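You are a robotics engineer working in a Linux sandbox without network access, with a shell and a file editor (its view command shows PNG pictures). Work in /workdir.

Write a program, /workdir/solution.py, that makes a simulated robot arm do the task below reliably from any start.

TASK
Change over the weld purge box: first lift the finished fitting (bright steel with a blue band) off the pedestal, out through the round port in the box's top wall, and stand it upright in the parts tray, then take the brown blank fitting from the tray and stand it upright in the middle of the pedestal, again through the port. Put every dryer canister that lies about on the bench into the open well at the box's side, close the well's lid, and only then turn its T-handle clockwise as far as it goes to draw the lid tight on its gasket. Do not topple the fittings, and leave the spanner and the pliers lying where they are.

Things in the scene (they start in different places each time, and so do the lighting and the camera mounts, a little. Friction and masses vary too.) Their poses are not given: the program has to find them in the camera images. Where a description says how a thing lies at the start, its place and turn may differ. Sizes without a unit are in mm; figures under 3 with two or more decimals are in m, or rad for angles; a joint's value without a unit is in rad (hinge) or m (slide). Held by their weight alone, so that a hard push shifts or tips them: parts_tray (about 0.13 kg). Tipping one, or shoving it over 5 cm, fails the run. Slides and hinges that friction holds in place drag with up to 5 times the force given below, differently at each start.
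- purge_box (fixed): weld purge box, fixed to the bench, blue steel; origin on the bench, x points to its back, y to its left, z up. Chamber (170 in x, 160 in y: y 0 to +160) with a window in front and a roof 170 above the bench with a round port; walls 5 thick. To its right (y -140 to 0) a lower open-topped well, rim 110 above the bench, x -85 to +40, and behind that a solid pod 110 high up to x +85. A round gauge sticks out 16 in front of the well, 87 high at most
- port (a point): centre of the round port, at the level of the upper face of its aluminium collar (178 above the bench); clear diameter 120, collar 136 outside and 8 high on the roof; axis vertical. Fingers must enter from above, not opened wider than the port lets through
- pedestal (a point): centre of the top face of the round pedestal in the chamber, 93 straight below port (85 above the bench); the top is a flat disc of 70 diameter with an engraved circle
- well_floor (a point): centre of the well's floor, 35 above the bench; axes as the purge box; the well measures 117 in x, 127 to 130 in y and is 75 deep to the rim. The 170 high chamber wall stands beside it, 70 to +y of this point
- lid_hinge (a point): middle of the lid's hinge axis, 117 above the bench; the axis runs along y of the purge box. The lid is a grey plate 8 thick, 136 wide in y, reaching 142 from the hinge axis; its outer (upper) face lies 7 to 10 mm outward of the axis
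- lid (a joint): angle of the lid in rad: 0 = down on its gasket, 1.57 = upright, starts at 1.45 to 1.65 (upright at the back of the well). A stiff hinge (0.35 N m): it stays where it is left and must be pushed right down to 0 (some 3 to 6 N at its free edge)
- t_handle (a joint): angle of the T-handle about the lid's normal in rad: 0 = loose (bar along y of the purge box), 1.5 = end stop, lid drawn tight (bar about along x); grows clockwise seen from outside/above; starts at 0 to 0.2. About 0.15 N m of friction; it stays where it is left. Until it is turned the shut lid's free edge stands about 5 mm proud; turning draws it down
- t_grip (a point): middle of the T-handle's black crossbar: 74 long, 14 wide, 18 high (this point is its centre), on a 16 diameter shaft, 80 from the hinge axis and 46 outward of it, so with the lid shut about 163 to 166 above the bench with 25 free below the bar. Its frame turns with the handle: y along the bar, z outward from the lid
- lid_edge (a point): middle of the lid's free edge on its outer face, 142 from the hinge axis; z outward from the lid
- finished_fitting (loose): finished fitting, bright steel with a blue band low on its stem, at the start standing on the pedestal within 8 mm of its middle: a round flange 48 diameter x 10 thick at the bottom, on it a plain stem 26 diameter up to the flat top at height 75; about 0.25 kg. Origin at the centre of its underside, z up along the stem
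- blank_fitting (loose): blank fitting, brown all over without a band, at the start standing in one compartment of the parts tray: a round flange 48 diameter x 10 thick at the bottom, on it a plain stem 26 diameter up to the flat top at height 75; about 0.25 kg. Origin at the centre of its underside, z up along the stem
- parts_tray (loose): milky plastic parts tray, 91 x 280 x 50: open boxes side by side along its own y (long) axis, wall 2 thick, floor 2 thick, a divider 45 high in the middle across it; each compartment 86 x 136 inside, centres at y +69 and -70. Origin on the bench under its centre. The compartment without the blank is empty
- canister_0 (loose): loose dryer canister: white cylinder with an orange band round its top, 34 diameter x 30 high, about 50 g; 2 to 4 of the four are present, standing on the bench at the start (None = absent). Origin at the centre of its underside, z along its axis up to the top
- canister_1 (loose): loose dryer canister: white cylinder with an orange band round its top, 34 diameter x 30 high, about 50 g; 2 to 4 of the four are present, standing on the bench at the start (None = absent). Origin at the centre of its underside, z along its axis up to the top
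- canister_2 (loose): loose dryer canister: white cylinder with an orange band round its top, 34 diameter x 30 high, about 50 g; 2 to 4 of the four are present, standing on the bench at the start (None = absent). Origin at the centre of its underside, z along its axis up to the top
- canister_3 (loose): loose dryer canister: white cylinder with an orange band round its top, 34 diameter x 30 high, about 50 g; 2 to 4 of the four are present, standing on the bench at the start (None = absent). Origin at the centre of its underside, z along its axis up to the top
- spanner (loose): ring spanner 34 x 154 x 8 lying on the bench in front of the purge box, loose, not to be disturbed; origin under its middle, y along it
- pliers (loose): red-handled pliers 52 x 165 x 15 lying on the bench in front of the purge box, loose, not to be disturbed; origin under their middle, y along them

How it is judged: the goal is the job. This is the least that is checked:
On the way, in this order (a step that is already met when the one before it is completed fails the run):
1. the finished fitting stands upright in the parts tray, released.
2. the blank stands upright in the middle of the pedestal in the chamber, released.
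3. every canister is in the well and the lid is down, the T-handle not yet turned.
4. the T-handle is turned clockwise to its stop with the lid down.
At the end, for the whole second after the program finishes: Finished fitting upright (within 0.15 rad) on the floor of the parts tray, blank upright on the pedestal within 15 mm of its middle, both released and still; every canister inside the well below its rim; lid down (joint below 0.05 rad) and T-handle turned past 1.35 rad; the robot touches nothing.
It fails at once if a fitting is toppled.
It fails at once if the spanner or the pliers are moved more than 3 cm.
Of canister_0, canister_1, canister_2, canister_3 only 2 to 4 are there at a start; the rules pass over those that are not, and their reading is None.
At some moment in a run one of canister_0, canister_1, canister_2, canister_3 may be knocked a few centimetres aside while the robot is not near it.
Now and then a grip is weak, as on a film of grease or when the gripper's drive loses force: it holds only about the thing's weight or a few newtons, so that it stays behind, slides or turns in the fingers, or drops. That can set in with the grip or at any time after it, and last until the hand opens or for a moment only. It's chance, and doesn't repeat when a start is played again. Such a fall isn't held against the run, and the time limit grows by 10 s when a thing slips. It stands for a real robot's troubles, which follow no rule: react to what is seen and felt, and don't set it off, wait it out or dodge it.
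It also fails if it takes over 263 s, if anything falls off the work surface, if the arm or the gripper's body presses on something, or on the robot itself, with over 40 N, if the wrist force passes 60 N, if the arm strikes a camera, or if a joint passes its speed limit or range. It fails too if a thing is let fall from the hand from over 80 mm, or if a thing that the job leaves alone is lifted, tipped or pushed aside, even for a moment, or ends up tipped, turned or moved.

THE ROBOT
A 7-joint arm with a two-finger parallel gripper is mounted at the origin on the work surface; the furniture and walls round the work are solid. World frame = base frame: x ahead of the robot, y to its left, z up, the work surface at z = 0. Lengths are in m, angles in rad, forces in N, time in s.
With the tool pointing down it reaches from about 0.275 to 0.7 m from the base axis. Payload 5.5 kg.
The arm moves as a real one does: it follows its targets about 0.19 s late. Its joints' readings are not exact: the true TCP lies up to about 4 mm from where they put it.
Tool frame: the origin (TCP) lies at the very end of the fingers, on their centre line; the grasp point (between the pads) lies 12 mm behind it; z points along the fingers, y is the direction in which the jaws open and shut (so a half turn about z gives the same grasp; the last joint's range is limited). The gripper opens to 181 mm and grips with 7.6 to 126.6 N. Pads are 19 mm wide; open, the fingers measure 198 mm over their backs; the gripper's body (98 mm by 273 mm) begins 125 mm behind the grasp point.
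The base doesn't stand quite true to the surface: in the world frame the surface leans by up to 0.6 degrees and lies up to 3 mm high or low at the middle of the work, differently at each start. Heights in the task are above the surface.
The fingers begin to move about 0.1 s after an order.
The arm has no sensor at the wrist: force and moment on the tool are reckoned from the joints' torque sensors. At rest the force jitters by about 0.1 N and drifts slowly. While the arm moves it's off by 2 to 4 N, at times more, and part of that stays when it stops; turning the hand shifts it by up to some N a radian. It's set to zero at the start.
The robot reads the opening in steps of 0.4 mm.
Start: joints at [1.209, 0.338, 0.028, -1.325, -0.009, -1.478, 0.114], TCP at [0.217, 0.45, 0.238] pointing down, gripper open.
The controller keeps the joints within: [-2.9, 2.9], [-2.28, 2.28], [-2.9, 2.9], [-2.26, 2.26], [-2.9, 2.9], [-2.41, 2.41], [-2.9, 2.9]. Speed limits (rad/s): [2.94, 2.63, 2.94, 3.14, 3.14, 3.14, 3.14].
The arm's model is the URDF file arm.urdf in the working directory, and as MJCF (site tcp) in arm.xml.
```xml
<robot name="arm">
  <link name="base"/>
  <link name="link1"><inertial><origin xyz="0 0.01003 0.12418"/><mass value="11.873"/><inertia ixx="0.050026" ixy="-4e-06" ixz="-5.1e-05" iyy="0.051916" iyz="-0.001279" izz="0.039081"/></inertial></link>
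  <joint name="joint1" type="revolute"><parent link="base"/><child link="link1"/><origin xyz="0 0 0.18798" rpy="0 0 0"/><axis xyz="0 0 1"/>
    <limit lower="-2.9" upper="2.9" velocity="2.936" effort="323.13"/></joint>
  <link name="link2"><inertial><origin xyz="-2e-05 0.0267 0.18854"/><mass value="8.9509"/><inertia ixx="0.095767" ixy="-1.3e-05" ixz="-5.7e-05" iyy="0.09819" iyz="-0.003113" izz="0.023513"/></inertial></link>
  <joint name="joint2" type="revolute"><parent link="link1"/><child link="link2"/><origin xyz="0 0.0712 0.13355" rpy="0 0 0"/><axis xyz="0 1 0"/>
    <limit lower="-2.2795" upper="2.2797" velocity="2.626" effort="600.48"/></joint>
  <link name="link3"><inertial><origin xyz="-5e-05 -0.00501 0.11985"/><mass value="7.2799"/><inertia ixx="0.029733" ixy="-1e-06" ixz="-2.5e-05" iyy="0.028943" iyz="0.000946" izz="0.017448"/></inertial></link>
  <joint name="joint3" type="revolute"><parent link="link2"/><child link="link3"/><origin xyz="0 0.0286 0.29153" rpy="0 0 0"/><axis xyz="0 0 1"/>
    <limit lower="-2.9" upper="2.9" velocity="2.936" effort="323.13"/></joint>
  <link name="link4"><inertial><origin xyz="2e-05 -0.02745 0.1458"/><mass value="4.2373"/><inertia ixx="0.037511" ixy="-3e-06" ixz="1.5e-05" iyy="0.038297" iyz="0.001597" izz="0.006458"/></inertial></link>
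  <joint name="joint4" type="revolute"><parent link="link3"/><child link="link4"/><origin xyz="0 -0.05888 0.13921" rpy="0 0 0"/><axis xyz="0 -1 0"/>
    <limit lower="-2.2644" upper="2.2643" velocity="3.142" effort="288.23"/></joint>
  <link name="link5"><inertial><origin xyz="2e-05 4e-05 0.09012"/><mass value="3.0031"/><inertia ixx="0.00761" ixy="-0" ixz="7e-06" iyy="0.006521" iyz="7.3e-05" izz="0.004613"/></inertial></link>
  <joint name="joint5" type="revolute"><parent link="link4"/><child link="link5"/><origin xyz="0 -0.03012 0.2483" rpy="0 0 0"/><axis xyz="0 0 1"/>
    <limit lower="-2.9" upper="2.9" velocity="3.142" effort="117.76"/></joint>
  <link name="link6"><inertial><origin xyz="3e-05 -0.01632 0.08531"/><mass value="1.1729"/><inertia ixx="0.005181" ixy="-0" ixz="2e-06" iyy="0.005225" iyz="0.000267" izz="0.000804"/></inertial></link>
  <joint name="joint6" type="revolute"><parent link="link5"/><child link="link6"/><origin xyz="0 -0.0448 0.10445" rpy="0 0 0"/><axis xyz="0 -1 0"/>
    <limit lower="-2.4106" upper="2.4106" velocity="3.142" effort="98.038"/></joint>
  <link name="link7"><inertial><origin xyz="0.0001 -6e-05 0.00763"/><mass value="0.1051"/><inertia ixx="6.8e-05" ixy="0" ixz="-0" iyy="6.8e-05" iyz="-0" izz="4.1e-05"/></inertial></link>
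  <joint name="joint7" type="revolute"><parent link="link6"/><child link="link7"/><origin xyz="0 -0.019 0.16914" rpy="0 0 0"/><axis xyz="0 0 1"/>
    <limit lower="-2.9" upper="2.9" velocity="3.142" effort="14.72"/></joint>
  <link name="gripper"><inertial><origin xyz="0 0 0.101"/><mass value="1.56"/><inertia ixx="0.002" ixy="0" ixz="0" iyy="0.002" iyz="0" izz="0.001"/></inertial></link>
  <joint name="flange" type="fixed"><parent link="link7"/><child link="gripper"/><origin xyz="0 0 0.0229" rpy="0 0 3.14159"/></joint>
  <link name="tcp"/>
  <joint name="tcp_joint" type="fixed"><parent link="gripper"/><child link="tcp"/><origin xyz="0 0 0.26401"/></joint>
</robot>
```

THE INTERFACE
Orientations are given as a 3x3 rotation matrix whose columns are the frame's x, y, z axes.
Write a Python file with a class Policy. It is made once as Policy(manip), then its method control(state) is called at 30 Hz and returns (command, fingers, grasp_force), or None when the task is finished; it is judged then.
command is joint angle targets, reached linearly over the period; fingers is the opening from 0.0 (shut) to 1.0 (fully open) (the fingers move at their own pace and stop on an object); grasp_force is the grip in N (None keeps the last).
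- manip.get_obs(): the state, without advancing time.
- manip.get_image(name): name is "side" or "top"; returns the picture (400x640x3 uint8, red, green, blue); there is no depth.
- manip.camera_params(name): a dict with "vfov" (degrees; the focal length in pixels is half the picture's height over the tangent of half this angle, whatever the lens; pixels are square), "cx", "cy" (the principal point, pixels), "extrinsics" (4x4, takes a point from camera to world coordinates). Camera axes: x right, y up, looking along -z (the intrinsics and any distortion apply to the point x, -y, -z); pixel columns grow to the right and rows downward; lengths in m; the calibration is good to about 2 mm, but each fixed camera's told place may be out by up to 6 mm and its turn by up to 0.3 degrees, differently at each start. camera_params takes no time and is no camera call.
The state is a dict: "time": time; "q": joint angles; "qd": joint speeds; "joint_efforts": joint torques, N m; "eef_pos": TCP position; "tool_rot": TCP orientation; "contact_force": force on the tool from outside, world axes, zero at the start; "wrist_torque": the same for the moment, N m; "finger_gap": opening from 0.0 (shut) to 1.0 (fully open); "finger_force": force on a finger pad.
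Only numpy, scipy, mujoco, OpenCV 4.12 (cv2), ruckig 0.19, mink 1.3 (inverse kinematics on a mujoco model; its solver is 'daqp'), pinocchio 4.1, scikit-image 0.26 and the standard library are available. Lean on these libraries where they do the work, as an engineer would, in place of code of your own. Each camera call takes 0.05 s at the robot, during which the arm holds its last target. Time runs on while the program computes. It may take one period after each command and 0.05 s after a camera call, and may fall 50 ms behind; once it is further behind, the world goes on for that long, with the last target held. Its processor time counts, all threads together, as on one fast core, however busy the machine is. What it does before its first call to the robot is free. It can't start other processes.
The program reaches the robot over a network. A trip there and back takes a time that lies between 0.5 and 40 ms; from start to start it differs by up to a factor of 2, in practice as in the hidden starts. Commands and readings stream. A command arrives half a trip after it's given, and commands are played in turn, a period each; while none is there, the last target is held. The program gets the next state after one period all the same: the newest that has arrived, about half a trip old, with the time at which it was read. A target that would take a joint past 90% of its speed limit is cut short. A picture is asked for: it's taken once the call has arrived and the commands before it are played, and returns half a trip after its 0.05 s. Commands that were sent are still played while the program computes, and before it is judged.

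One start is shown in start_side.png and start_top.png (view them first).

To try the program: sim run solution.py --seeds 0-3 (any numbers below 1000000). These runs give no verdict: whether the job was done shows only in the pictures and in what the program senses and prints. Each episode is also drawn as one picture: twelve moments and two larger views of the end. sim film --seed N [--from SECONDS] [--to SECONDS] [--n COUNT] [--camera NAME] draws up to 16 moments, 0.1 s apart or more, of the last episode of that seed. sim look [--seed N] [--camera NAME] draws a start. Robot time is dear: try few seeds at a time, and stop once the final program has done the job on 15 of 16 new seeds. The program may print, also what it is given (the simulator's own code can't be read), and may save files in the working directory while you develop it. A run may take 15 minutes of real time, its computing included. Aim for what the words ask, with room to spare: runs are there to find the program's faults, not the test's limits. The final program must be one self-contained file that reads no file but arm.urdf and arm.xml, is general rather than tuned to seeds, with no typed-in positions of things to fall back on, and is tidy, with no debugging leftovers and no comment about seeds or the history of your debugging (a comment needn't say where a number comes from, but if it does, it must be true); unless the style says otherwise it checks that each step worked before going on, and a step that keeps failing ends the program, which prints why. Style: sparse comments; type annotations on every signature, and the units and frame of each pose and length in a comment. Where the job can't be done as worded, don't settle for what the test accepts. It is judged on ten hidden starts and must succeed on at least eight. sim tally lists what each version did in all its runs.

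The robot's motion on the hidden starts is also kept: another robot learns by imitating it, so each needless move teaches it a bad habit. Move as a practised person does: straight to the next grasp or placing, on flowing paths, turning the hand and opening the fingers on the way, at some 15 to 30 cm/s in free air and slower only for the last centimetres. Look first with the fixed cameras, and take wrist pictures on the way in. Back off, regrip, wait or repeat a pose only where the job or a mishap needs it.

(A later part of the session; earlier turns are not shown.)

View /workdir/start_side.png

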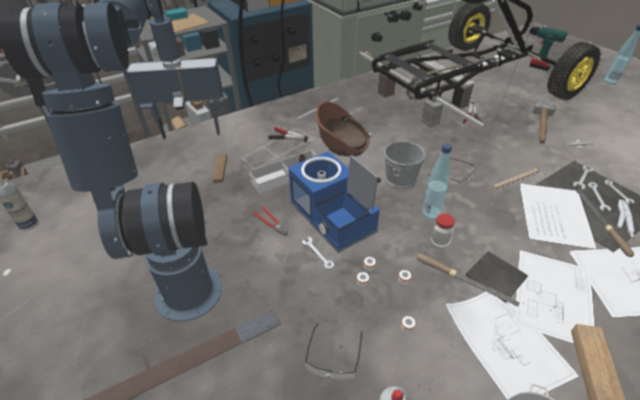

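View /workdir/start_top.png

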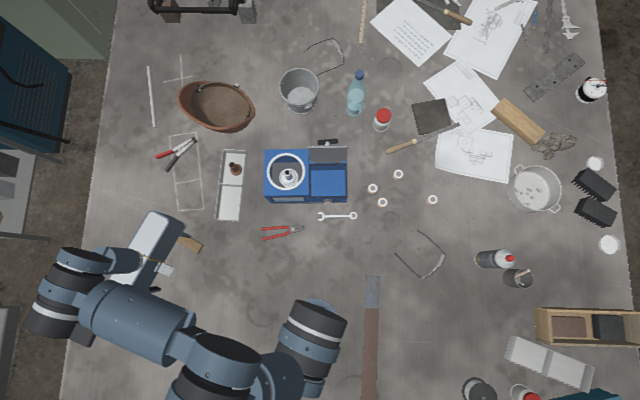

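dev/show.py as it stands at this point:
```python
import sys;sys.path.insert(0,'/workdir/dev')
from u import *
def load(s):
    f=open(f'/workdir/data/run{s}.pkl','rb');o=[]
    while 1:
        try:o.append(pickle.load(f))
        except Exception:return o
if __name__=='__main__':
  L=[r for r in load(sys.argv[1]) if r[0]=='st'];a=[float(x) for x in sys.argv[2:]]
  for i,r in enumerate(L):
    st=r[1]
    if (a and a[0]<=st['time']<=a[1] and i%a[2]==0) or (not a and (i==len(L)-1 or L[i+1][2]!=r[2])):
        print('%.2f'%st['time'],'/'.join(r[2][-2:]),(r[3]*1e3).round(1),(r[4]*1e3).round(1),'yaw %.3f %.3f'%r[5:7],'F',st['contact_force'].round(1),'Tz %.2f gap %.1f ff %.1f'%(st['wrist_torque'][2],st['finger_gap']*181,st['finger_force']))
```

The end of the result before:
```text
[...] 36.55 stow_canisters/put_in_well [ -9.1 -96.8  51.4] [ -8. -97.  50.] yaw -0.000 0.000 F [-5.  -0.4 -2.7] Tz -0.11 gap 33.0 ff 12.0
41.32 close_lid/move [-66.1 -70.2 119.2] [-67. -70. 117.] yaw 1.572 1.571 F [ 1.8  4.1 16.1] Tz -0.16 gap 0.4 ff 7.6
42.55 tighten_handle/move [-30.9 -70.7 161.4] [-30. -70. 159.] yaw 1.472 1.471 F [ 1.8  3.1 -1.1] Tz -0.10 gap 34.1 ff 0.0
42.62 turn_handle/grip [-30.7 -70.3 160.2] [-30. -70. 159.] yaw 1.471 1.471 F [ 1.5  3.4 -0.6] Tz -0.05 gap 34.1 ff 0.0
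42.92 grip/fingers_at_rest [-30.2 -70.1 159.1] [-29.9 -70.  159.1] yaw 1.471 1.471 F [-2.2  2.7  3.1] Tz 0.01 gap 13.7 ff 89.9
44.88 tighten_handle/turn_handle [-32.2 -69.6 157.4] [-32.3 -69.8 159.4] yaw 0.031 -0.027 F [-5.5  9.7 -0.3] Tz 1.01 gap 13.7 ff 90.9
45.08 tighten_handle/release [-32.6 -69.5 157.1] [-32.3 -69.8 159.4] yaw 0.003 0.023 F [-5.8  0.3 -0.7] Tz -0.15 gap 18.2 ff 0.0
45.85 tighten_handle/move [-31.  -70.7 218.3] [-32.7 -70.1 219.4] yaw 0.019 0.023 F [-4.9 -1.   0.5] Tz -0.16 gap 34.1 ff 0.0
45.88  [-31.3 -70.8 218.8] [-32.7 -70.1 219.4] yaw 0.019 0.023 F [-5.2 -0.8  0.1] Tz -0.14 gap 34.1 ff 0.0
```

View /workdir/pics/film_22_1.png

```bash
cd /workdir; python3 dev/show.py 1 18.1 18.9 2; python3 dev/show.py 1 37.9 41.4 3;python3 dev/show.py 2 | tail -9; python3 dev/show.py 2 35.4 37.1 3; python3 dev/show.py 2 39.7 40.7 2; sim film --seed 2 --from 33 --to 41 --n 12
```

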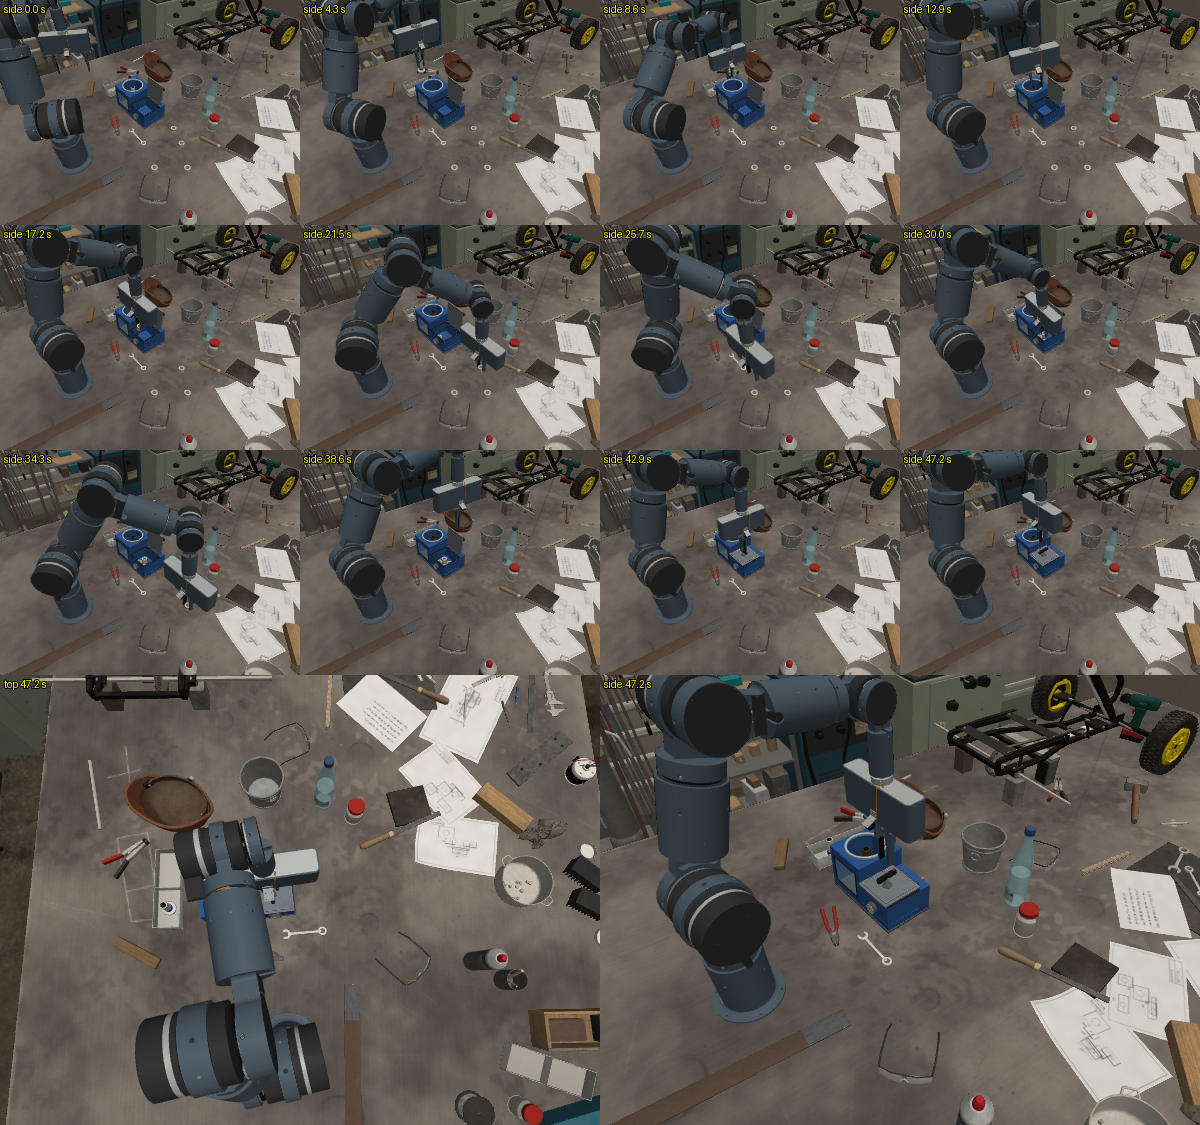

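```text
18.21 pick_canister/move [-51.4 -45.7  52.7] [-51.  -45.   55.5] yaw -0.001 0.000 F [-5.6 -0.8 -0.4] Tz -0.13 gap 37.6 ff 0.0
18.27 pick_canister/move [-51.4 -45.6  52.7] [-51.  -45.   61.1] yaw -0.001 0.000 F [-5.5 -0.8 -0.4] Tz -0.13 gap 38.7 ff 0.0
18.34 pick_canister/move [-51.4 -45.6  52.8] [-51.1 -45.   71. ] yaw -0.001 0.000 F [-5.7 -0.7 -0.8] Tz -0.13 gap 39.1 ff 0.0
18.41 pick_canister/move [-52.7 -45.4  54.1] [-51.1 -45.   85. ] yaw -0.000 0.000 F [-5.5 -0.9 -2.1] Tz -0.12 gap 39.1 ff 0.0
18.48 pick_canister/move [-54.1 -44.6  59.4] [-51.2 -45.1 101.6] yaw -0.000 0.000 F [-6.7 -1.2 -3.2] Tz -0.15 gap 39.1 ff 0.0
18.54 pick_canister/move [-52.6 -43.4  69.4] [-51.3 -45.1 118.3] yaw -0.002 0.000 F [-5.2 -0.1 -2.5] Tz -0.10 gap 39.1 ff 0.0
18.61 pick_canister/move [-51.3 -43.1  82.3] [-51.3 -45.7 134.9] yaw -0.002 0.000 F [-4.6 -0.1 -2. ] Tz -0.08 gap 39.1 ff 0.0
18.68 pick_canister/move [-50.7 -42.9  97.2] [-50.6 -50.2 148.4] yaw -0.001 0.000 F [-4.2 -1.  -1.5] Tz -0.13 gap 39.1 ff 0.0
18.74 pick_canister/move [-50.2 -42.9 113.2] [-49.2 -58.9 157. ] yaw -0.000 0.000 F [-4.7 -1.6 -2. ] Tz -0.18 gap 39.1 ff 0.0
18.81 pick_canister/move [-49.3 -43.4 129.1] [-47.  -72.6 161.3] yaw 0.002 0.000 F [-5.1  0.7 -0.7] Tz -0.08 gap 39.1 ff 0.0
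18.88 pick_canister/move [-47.8 -47.  142.9] [-44.1 -90.8 161.8] yaw 0.001 0.000 F [-5.3  0.2  0.4] Tz -0.14 gap 39.1 ff 0.0
37.95 close_lid/move [  -7.7 -100.8  238.9] [ -5.6 -96.9 275.1] yaw 0.656 0.972 F [-2.1  0.2 -0.1] Tz 0.10 gap 0.4 ff 0.0
38.05 close_lid/move [  -7.4 -100.6  256.5] [  6.3 -93.7 285.5] yaw 0.791 1.111 F [-1.1 -0.4 -0.3] Tz 0.04 gap 0.4 ff 0.0
38.15 close_lid/move [ -3.6 -98.7 273.1] [ 26.2 -88.3 287.8] yaw 0.927 1.229 F [-1.4  0.6  0.8] Tz 0.09 gap 0.4 ff 0.0
38.25 close_lid/move [  7.  -94.1 285.4] [ 47.8 -82.4 287.9] yaw 1.061 1.340 F [0.8 0.7 0.5] Tz -0.06 gap 0.4 ff 0.0
38.35 close_lid/move [ 23.7 -89.7 291. ] [ 69.  -76.7 288.1] yaw 1.184 1.449 F [ 1.2 -0.1  0.9] Tz -0.10 gap 0.4 ff 0.0
38.45 close_lid/move [ 43.1 -84.5 292.2] [ 84.9 -72.3 284.8] yaw 1.300 1.531 F [ 1.   2.  -0.3] Tz -0.01 gap 0.4 ff 0.0
38.55 close_lid/move [ 63.4 -79.1 291.4] [ 92.1 -70.3 273.1] yaw 1.406 1.568 F [ 2.9  3.3 -0.4] Tz -0.08 gap 0.4 ff 0.0
38.65 close_lid/move [ 80.5 -74.5 285.6] [ 92.9 -70.1 253.5] yaw 1.487 1.571 F [4.6 3.6 2.4] Tz -0.17 gap 0.4 ff 0.0
38.75 close_lid/move [ 87.  -71.9 273.8] [ 90.9 -70.  240.4] yaw 1.533 1.571 F [1.8 3.8 0.3] Tz -0.11 gap 0.4 ff 0.0
38.85 close_lid/move [ 92.4 -70.9 261.8] [ 82.  -70.  238.1] yaw 1.554 1.571 F [3.6 2.6 0.3] Tz -0.16 gap 0.4 ff 0.0
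38.95 close_lid/move [ 89.4 -70.8 247.8] [ 75.1 -70.  239.4] yaw 1.561 1.571 F [ 3.6  3.  -1.3] Tz -0.20 gap 0.4 ff 0.0
39.05 close_lid/move [ 82.8 -70.9 241.9] [ 68.1 -70.  240.3] yaw 1.564 1.571 F [ 2.7  3.1 -0.8] Tz -0.17 gap 0.4 ff 0.0
39.15 close_lid/move [ 76.8 -70.9 242.3] [ 61.1 -70.  240.8] yaw 1.565 1.571 F [4.7 4.3 0.5] Tz -0.14 gap 0.4 ff 0.4
39.25 close_lid/move [ 71.3 -70.7 243.2] [ 53.5 -70.  240.9] yaw 1.566 1.571 F [ 7.6  4.2 -3.6] Tz -0.11 gap 0.4 ff 2.5
39.35 close_lid/move [ 64.6 -70.7 243.5] [ 41.8 -70.  240. ] yaw 1.567 1.571 F [8.2 3.7 1.1] Tz -0.13 gap 0.4 ff 2.8
39.45 close_lid/move [ 57.  -70.7 243.3] [ 27.1 -70.  237.2] yaw 1.568 1.571 F [7.1 3.3 5.8] Tz -0.00 gap 0.4 ff 2.9
39.55 close_lid/move [ 46.5 -70.6 242.1] [ 12.8 -70.  232.7] yaw 1.570 1.571 F [8.2 3.4 7.3] Tz -0.12 gap 0.4 ff 3.1
39.65 close_lid/move [ 33.2 -70.5 239.9] [ -0.9 -70.  226.6] yaw 1.571 1.571 F [7.6 3.9 6.8] Tz -0.14 gap 0.4 ff 3.1
39.75 close_lid/move [ 19.4 -70.4 236.5] [-13.7 -70.  218.8] yaw 1.571 1.571 F [7.6 3.2 3.8] Tz -0.19 gap 0.4 ff 2.9
39.85 close_lid/move [  5.7 -70.3 231.2] [-25.5 -70.  209.5] yaw 1.572 1.571 F [3.8 2.5 7.4] Tz -0.04 gap 0.4 ff 2.9
39.95 close_lid/move [ -7.3 -70.2 224. ] [-36.  -70.  198.8] yaw 1.572 1.571 F [4.4 2.  8.3] Tz -0.17 gap 0.4 ff 2.8
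40.05 close_lid/move [-19.3 -70.2 215.2] [-45.2 -70.  187. ] yaw 1.572 1.571 F [3.6 2.1 8. ] Tz -0.19 gap 0.4 ff 2.8
40.15 close_lid/move [-30.3 -70.1 205. ] [-52.9 -70.  174.2] yaw 1.572 1.571 F [2.7 3.3 8.2] Tz -0.17 gap 0.4 ff 2.7
40.25 close_lid/move [-39.9 -70.1 193.4] [-59.  -70.  160.5] yaw 1.573 1.571 F [1.  3.  7.7] Tz -0.10 gap 0.4 ff 2.6
40.35 close_lid/move [-48.2 -70.1 180.8] [-63.4 -70.  146.1] yaw 1.573 1.571 F [-0.1  3.2  7.5] Tz -0.08 gap 0.4 ff 2.6
40.45 close_lid/move [-55.  -70.1 166.9] [-65.4 -70.  135.4] yaw 1.573 1.571 F [-0.   2.7  7.8] Tz -0.17 gap 0.4 ff 2.6
40.55 close_lid/move [-60.2 -70.1 153.2] [-66.1 -70.  130. ] yaw 1.573 1.571 F [0.7 2.4 5.5] Tz -0.20 gap 0.4 ff 2.4
40.65 close_lid/move [-63.1 -70.1 142.8] [-66.3 -70.  127.2] yaw 1.573 1.571 F [1.  3.2 6.3] Tz -0.23 gap 0.4 ff 2.3
40.75 close_lid/move [-64.7 -70.2 134.8] [-66.4 -70.  125.2] yaw 1.573 1.571 F [0.9 3.1 4.1] Tz -0.12 gap 0.4 ff 2.2
40.85 close_lid/move [-65.4 -70.2 129.4] [-66.5 -70.  123.2] yaw 1.573 1.571 F [2.5 4.  4. ] Tz -0.14 gap 0.4 ff 2.1
40.95 close_lid/move [-65.8 -70.2 126.1] [-66.7 -70.  121.2] yaw 1.573 1.571 F [3.8 3.5 4.9] Tz -0.21 gap 0.4 ff 2.1
41.05 close_lid/move [-65.9 -70.2 123.9] [-66.8 -70.  119.2] yaw 1.573 1.571 F [4.4 3.9 6. ] Tz -0.20 gap 0.4 ff 2.8
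41.15 close_lid/move [-66.  -70.2 122. ] [-66.9 -70.  117.3] yaw 1.573 1.571 F [3.7 3.5 9.1] Tz -0.20 gap 0.4 ff 4.3
41.25 close_lid/move [-66.1 -70.3 120.3] [-67. -70. 117.] yaw 1.572 1.571 F [ 2.2  3.6 13.5] Tz -0.18 gap 0.4 ff 6.3
41.35 tighten_handle/move [-66.2 -70.2 118.8] [-67.  -70.  118.1] yaw 1.572 1.571 F [ 1.5  3.9 17. ] Tz -0.15 gap 0.4 ff 8.2
31.68 stow_canisters/put_in_well [ -9.7 -44.6  53.2] [ -9.7 -44.6  53.2] yaw 0.001 0.000 F [-2.7  0.8 12.2] Tz -0.07 gap 33.0 ff 12.0
36.80 close_lid/move [-66.6 -71.3 121.7] [-67. -70. 117.] yaw 1.575 1.571 F [-6.3  2.6  9.2] Tz 0.00 gap 0.4 ff 4.5
38.07 tighten_handle/move [-30.5 -70.4 161.3] [-30. -70. 159.] yaw 1.473 1.471 F [ 0.5 -0.2 -0.8] Tz 0.01 gap 34.1 ff 0.0
38.13 turn_handle/grip [-30.2 -69.9 160.5] [-30. -70. 159.] yaw 1.473 1.471 F [ 0.5 -0.2 -0.7] Tz -0.03 gap 34.1 ff 0.0
38.43 grip/fingers_at_rest [-29.9 -69.4 159.1] [-29.8 -70.  159.1] yaw 1.472 1.471 F [ 0.4 -0.4  1. ] Tz 0.01 gap 13.7 ff 89.3
40.50 tighten_handle/turn_handle [-31.2 -69.  157.6] [-30.4 -68.9 158.5] yaw 0.006 -0.047 F [-3.   8.  -5.8] Tz 1.03 gap 13.7 ff 90.6
40.70 tighten_handle/release [-31.1 -68.6 157.7] [-30.4 -68.9 158.5] yaw -0.019 -0.002 F [-4.1 -1.6 -0.3] Tz -0.20 gap 18.6 ff 0.0
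41.47 tighten_handle/move [-28.6 -68.6 217.7] [-30.4 -68.9 218.5] yaw -0.004 -0.002 F [-2.  -1.8 -0.7] Tz -0.13 gap 34.1 ff 0.0
41.50  [-28.9 -68.8 218.1] [-30.4 -68.9 218.5] yaw -0.004 -0.002 F [-1.9 -1.9 -0.8] Tz -0.11 gap 34.1 ff 0.0
35.47 close_lid/move [-49.8 -70.9 180.1] [-63.8 -70.  144.7] yaw 1.575 1.571 F [-1.7  1.9  9.8] Tz 0.01 gap 0.4 ff 3.7
35.57 close_lid/move [-56.5 -71.  166.2] [-65.6 -70.  134.6] yaw 1.576 1.571 F [-1.8  1.6  8.1] Tz -0.01 gap 0.4 ff 3.7
35.67 close_lid/move [-61.8 -71.1 152. ] [-66.1 -70.  129.6] yaw 1.576 1.571 F [-0.3  2.   6.8] Tz 0.01 gap 0.4 ff 3.5
35.77 close_lid/move [-64.5 -71.1 142.2] [-66.3 -70.  127. ] yaw 1.576 1.571 F [-0.7  2.9  6.9] Tz 0.06 gap 0.4 ff 3.4
35.87 close_lid/move [-65.7 -71.1 135.9] [-66.4 -70.  125. ] yaw 1.576 1.571 F [-1.7  3.   6.6] Tz 0.05 gap 0.4 ff 3.4
35.97 close_lid/move [-66.3 -71.2 132. ] [-66.6 -70.  123. ] yaw 1.575 1.571 F [-2.8  2.6  6.5] Tz 0.01 gap 0.4 ff 3.4
36.07 close_lid/move [-66.5 -71.2 129.6] [-66.7 -70.  121. ] yaw 1.575 1.571 F [-3.9  3.1  7. ] Tz 0.04 gap 0.4 ff 3.4
36.17 close_lid/move [-66.4 -71.2 127.7] [-66.9 -70.  119. ] yaw 1.575 1.571 F [-4.6  3.4  6.9] Tz 0.07 gap 0.4 ff 3.4
36.27 close_lid/move [-66.4 -71.3 125.9] [-67.  -70.  117.2] yaw 1.575 1.571 F [-4.8  3.1  7.2] Tz 0.06 gap 0.4 ff 3.4
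36.37 close_lid/move [-66.5 -71.3 124. ] [-67. -70. 117.] yaw 1.575 1.571 F [-5.4  3.   6.9] Tz 0.03 gap 0.4 ff 3.4
36.47 close_lid/move [-66.6 -71.2 122.5] [-67. -70. 117.] yaw 1.575 1.571 F [-5.5  2.7  7.9] Tz 0.02 gap 0.4 ff 3.8
36.57 close_lid/move [-66.6 -71.3 121.9] [-67. -70. 117.] yaw 1.575 1.571 F [-5.9  2.6  8.7] Tz 0.00 gap 0.4 ff 4.3
36.67 close_lid/move [-66.6 -71.3 121.8] [-67. -70. 117.] yaw 1.575 1.571 F [-6.2  2.5  9.1] Tz -0.00 gap 0.4 ff 4.4
36.77 close_lid/move [-66.6 -71.3 121.7] [-67. -70. 117.] yaw 1.575 1.571 F [-6.4  2.6  9.2] Tz -0.01 gap 0.4 ff 4.5
36.87 tighten_handle/move [-66.6 -71.2 121.7] [-67.  -70.  119.2] yaw 1.575 1.571 F [-6.3  2.6  9.1] Tz 0.01 gap 0.4 ff 4.5
36.97 tighten_handle/move [-66.6 -71.2 121.7] [-67.  -70.  129.5] yaw 1.575 1.571 F [-6.4  2.6  9.2] Tz -0.00 gap 0.4 ff 4.5
37.07 tighten_handle/move [-66.8 -71.3 122.2] [-67. -70. 149.] yaw 1.575 1.571 F [3.3 1.5 4.7] Tz -0.03 gap 0.4 ff 3.1
39.70 tighten_handle/turn_handle [-30.5 -70.4 158.3] [-30.2 -69.1 159.1] yaw 0.353 0.149 F [-6.2  2.4 -4.4] Tz 0.07 gap 13.7 ff 89.3
39.77 tighten_handle/turn_handle [-30.6 -70.4 158.3] [-30.3 -69.1 159.1] yaw 0.283 0.131 F [-7.3  2.8 -6.4] Tz 0.02 gap 13.7 ff 89.3
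39.83 tighten_handle/turn_handle [-30.6 -70.4 158.3] [-30.4 -69.1 159. ] yaw 0.226 0.115 F [-6.9  4.1 -6.6] Tz 0.04 gap 13.7 ff 89.2
39.90 tighten_handle/turn_handle [-31.  -70.5 158. ] [-30.4 -69.1 158.9] yaw 0.183 0.098 F [-0.7  3.3 -8.6] Tz 0.05 gap 13.7 ff 89.2
39.97 tighten_handle/turn_handle [-31.1 -70.4 157.8] [-30.4 -69.1 158.9] yaw 0.152 0.081 F [-1.9  2.8 -6. ] Tz -0.02 gap 13.7 ff 89.2
40.03 tighten_handle/turn_handle [-31.1 -70.4 157.6] [-30.4 -69.1 158.8] yaw 0.127 0.065 F [-2.1  2.2 -5.4] Tz -0.02 gap 13.7 ff 89.2
40.10 tighten_handle/turn_handle [-31.1 -70.5 157.6] [-30.4 -69.1 158.8] yaw 0.106 0.048 F [-1.9  2.5 -5.8] Tz 0.02 gap 13.7 ff 89.2
40.17 tighten_handle/turn_handle [-31.2 -70.5 157.6] [-30.4 -69.1 158.7] yaw 0.087 0.031 F [-1.5  1.5 -5.6] Tz 0.07 gap 13.7 ff 89.2
40.23 tighten_handle/turn_handle [-31.2 -70.5 157.6] [-30.4 -69.1 158.7] yaw 0.069 0.015 F [-1.8  1.4 -5.5] Tz 0.05 gap 13.7 ff 89.2
40.30 tighten_handle/turn_handle [-31.2 -70.2 157.6] [-30.4 -69.1 158.7] yaw 0.052 -0.002 F [-1.3  2.2 -5.6] Tz 0.21 gap 13.7 ff 89.3
40.37 tighten_handle/turn_handle [-31.2 -69.7 157.6] [-30.4 -69.  158.6] yaw 0.037 -0.019 F [-1.6  4.1 -5.9] Tz 0.51 gap 13.7 ff 89.5
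40.43 tighten_handle/turn_handle [-31.2 -69.3 157.6] [-30.4 -69.  158.6] yaw 0.021 -0.035 F [-1.6  5.9 -5.8] Tz 0.82 gap 13.7 ff 90.0
40.50 tighten_handle/turn_handle [-31.2 -69.  157.6] [-30.4 -68.9 158.5] yaw 0.006 -0.047 F [-3.   8.  -5.8] Tz 1.03 gap 13.7 ff 90.6
40.57 tighten_handle/release [-31.2 -68.7 157.6] [-30.4 -68.9 158.5] yaw -0.010 -0.002 F [-3.4 10.1 -5.2] Tz 1.29 gap 13.7 ff 91.4
40.63 tighten_handle/release [-31.1 -68.4 157.6] [-30.4 -68.9 158.5] yaw -0.019 -0.002 F [-3.8 10.7 -5. ] Tz 1.37 gap 13.7 ff 91.9
40.70 tighten_handle/release [-31.1 -68.6 157.7] [-30.4 -68.9 158.5] yaw -0.019 -0.002 F [-4.1 -1.6 -0.3] Tz -0.20 gap 18.6 ff 0.0
picture: /workdir/pics/part_1_2.png
```

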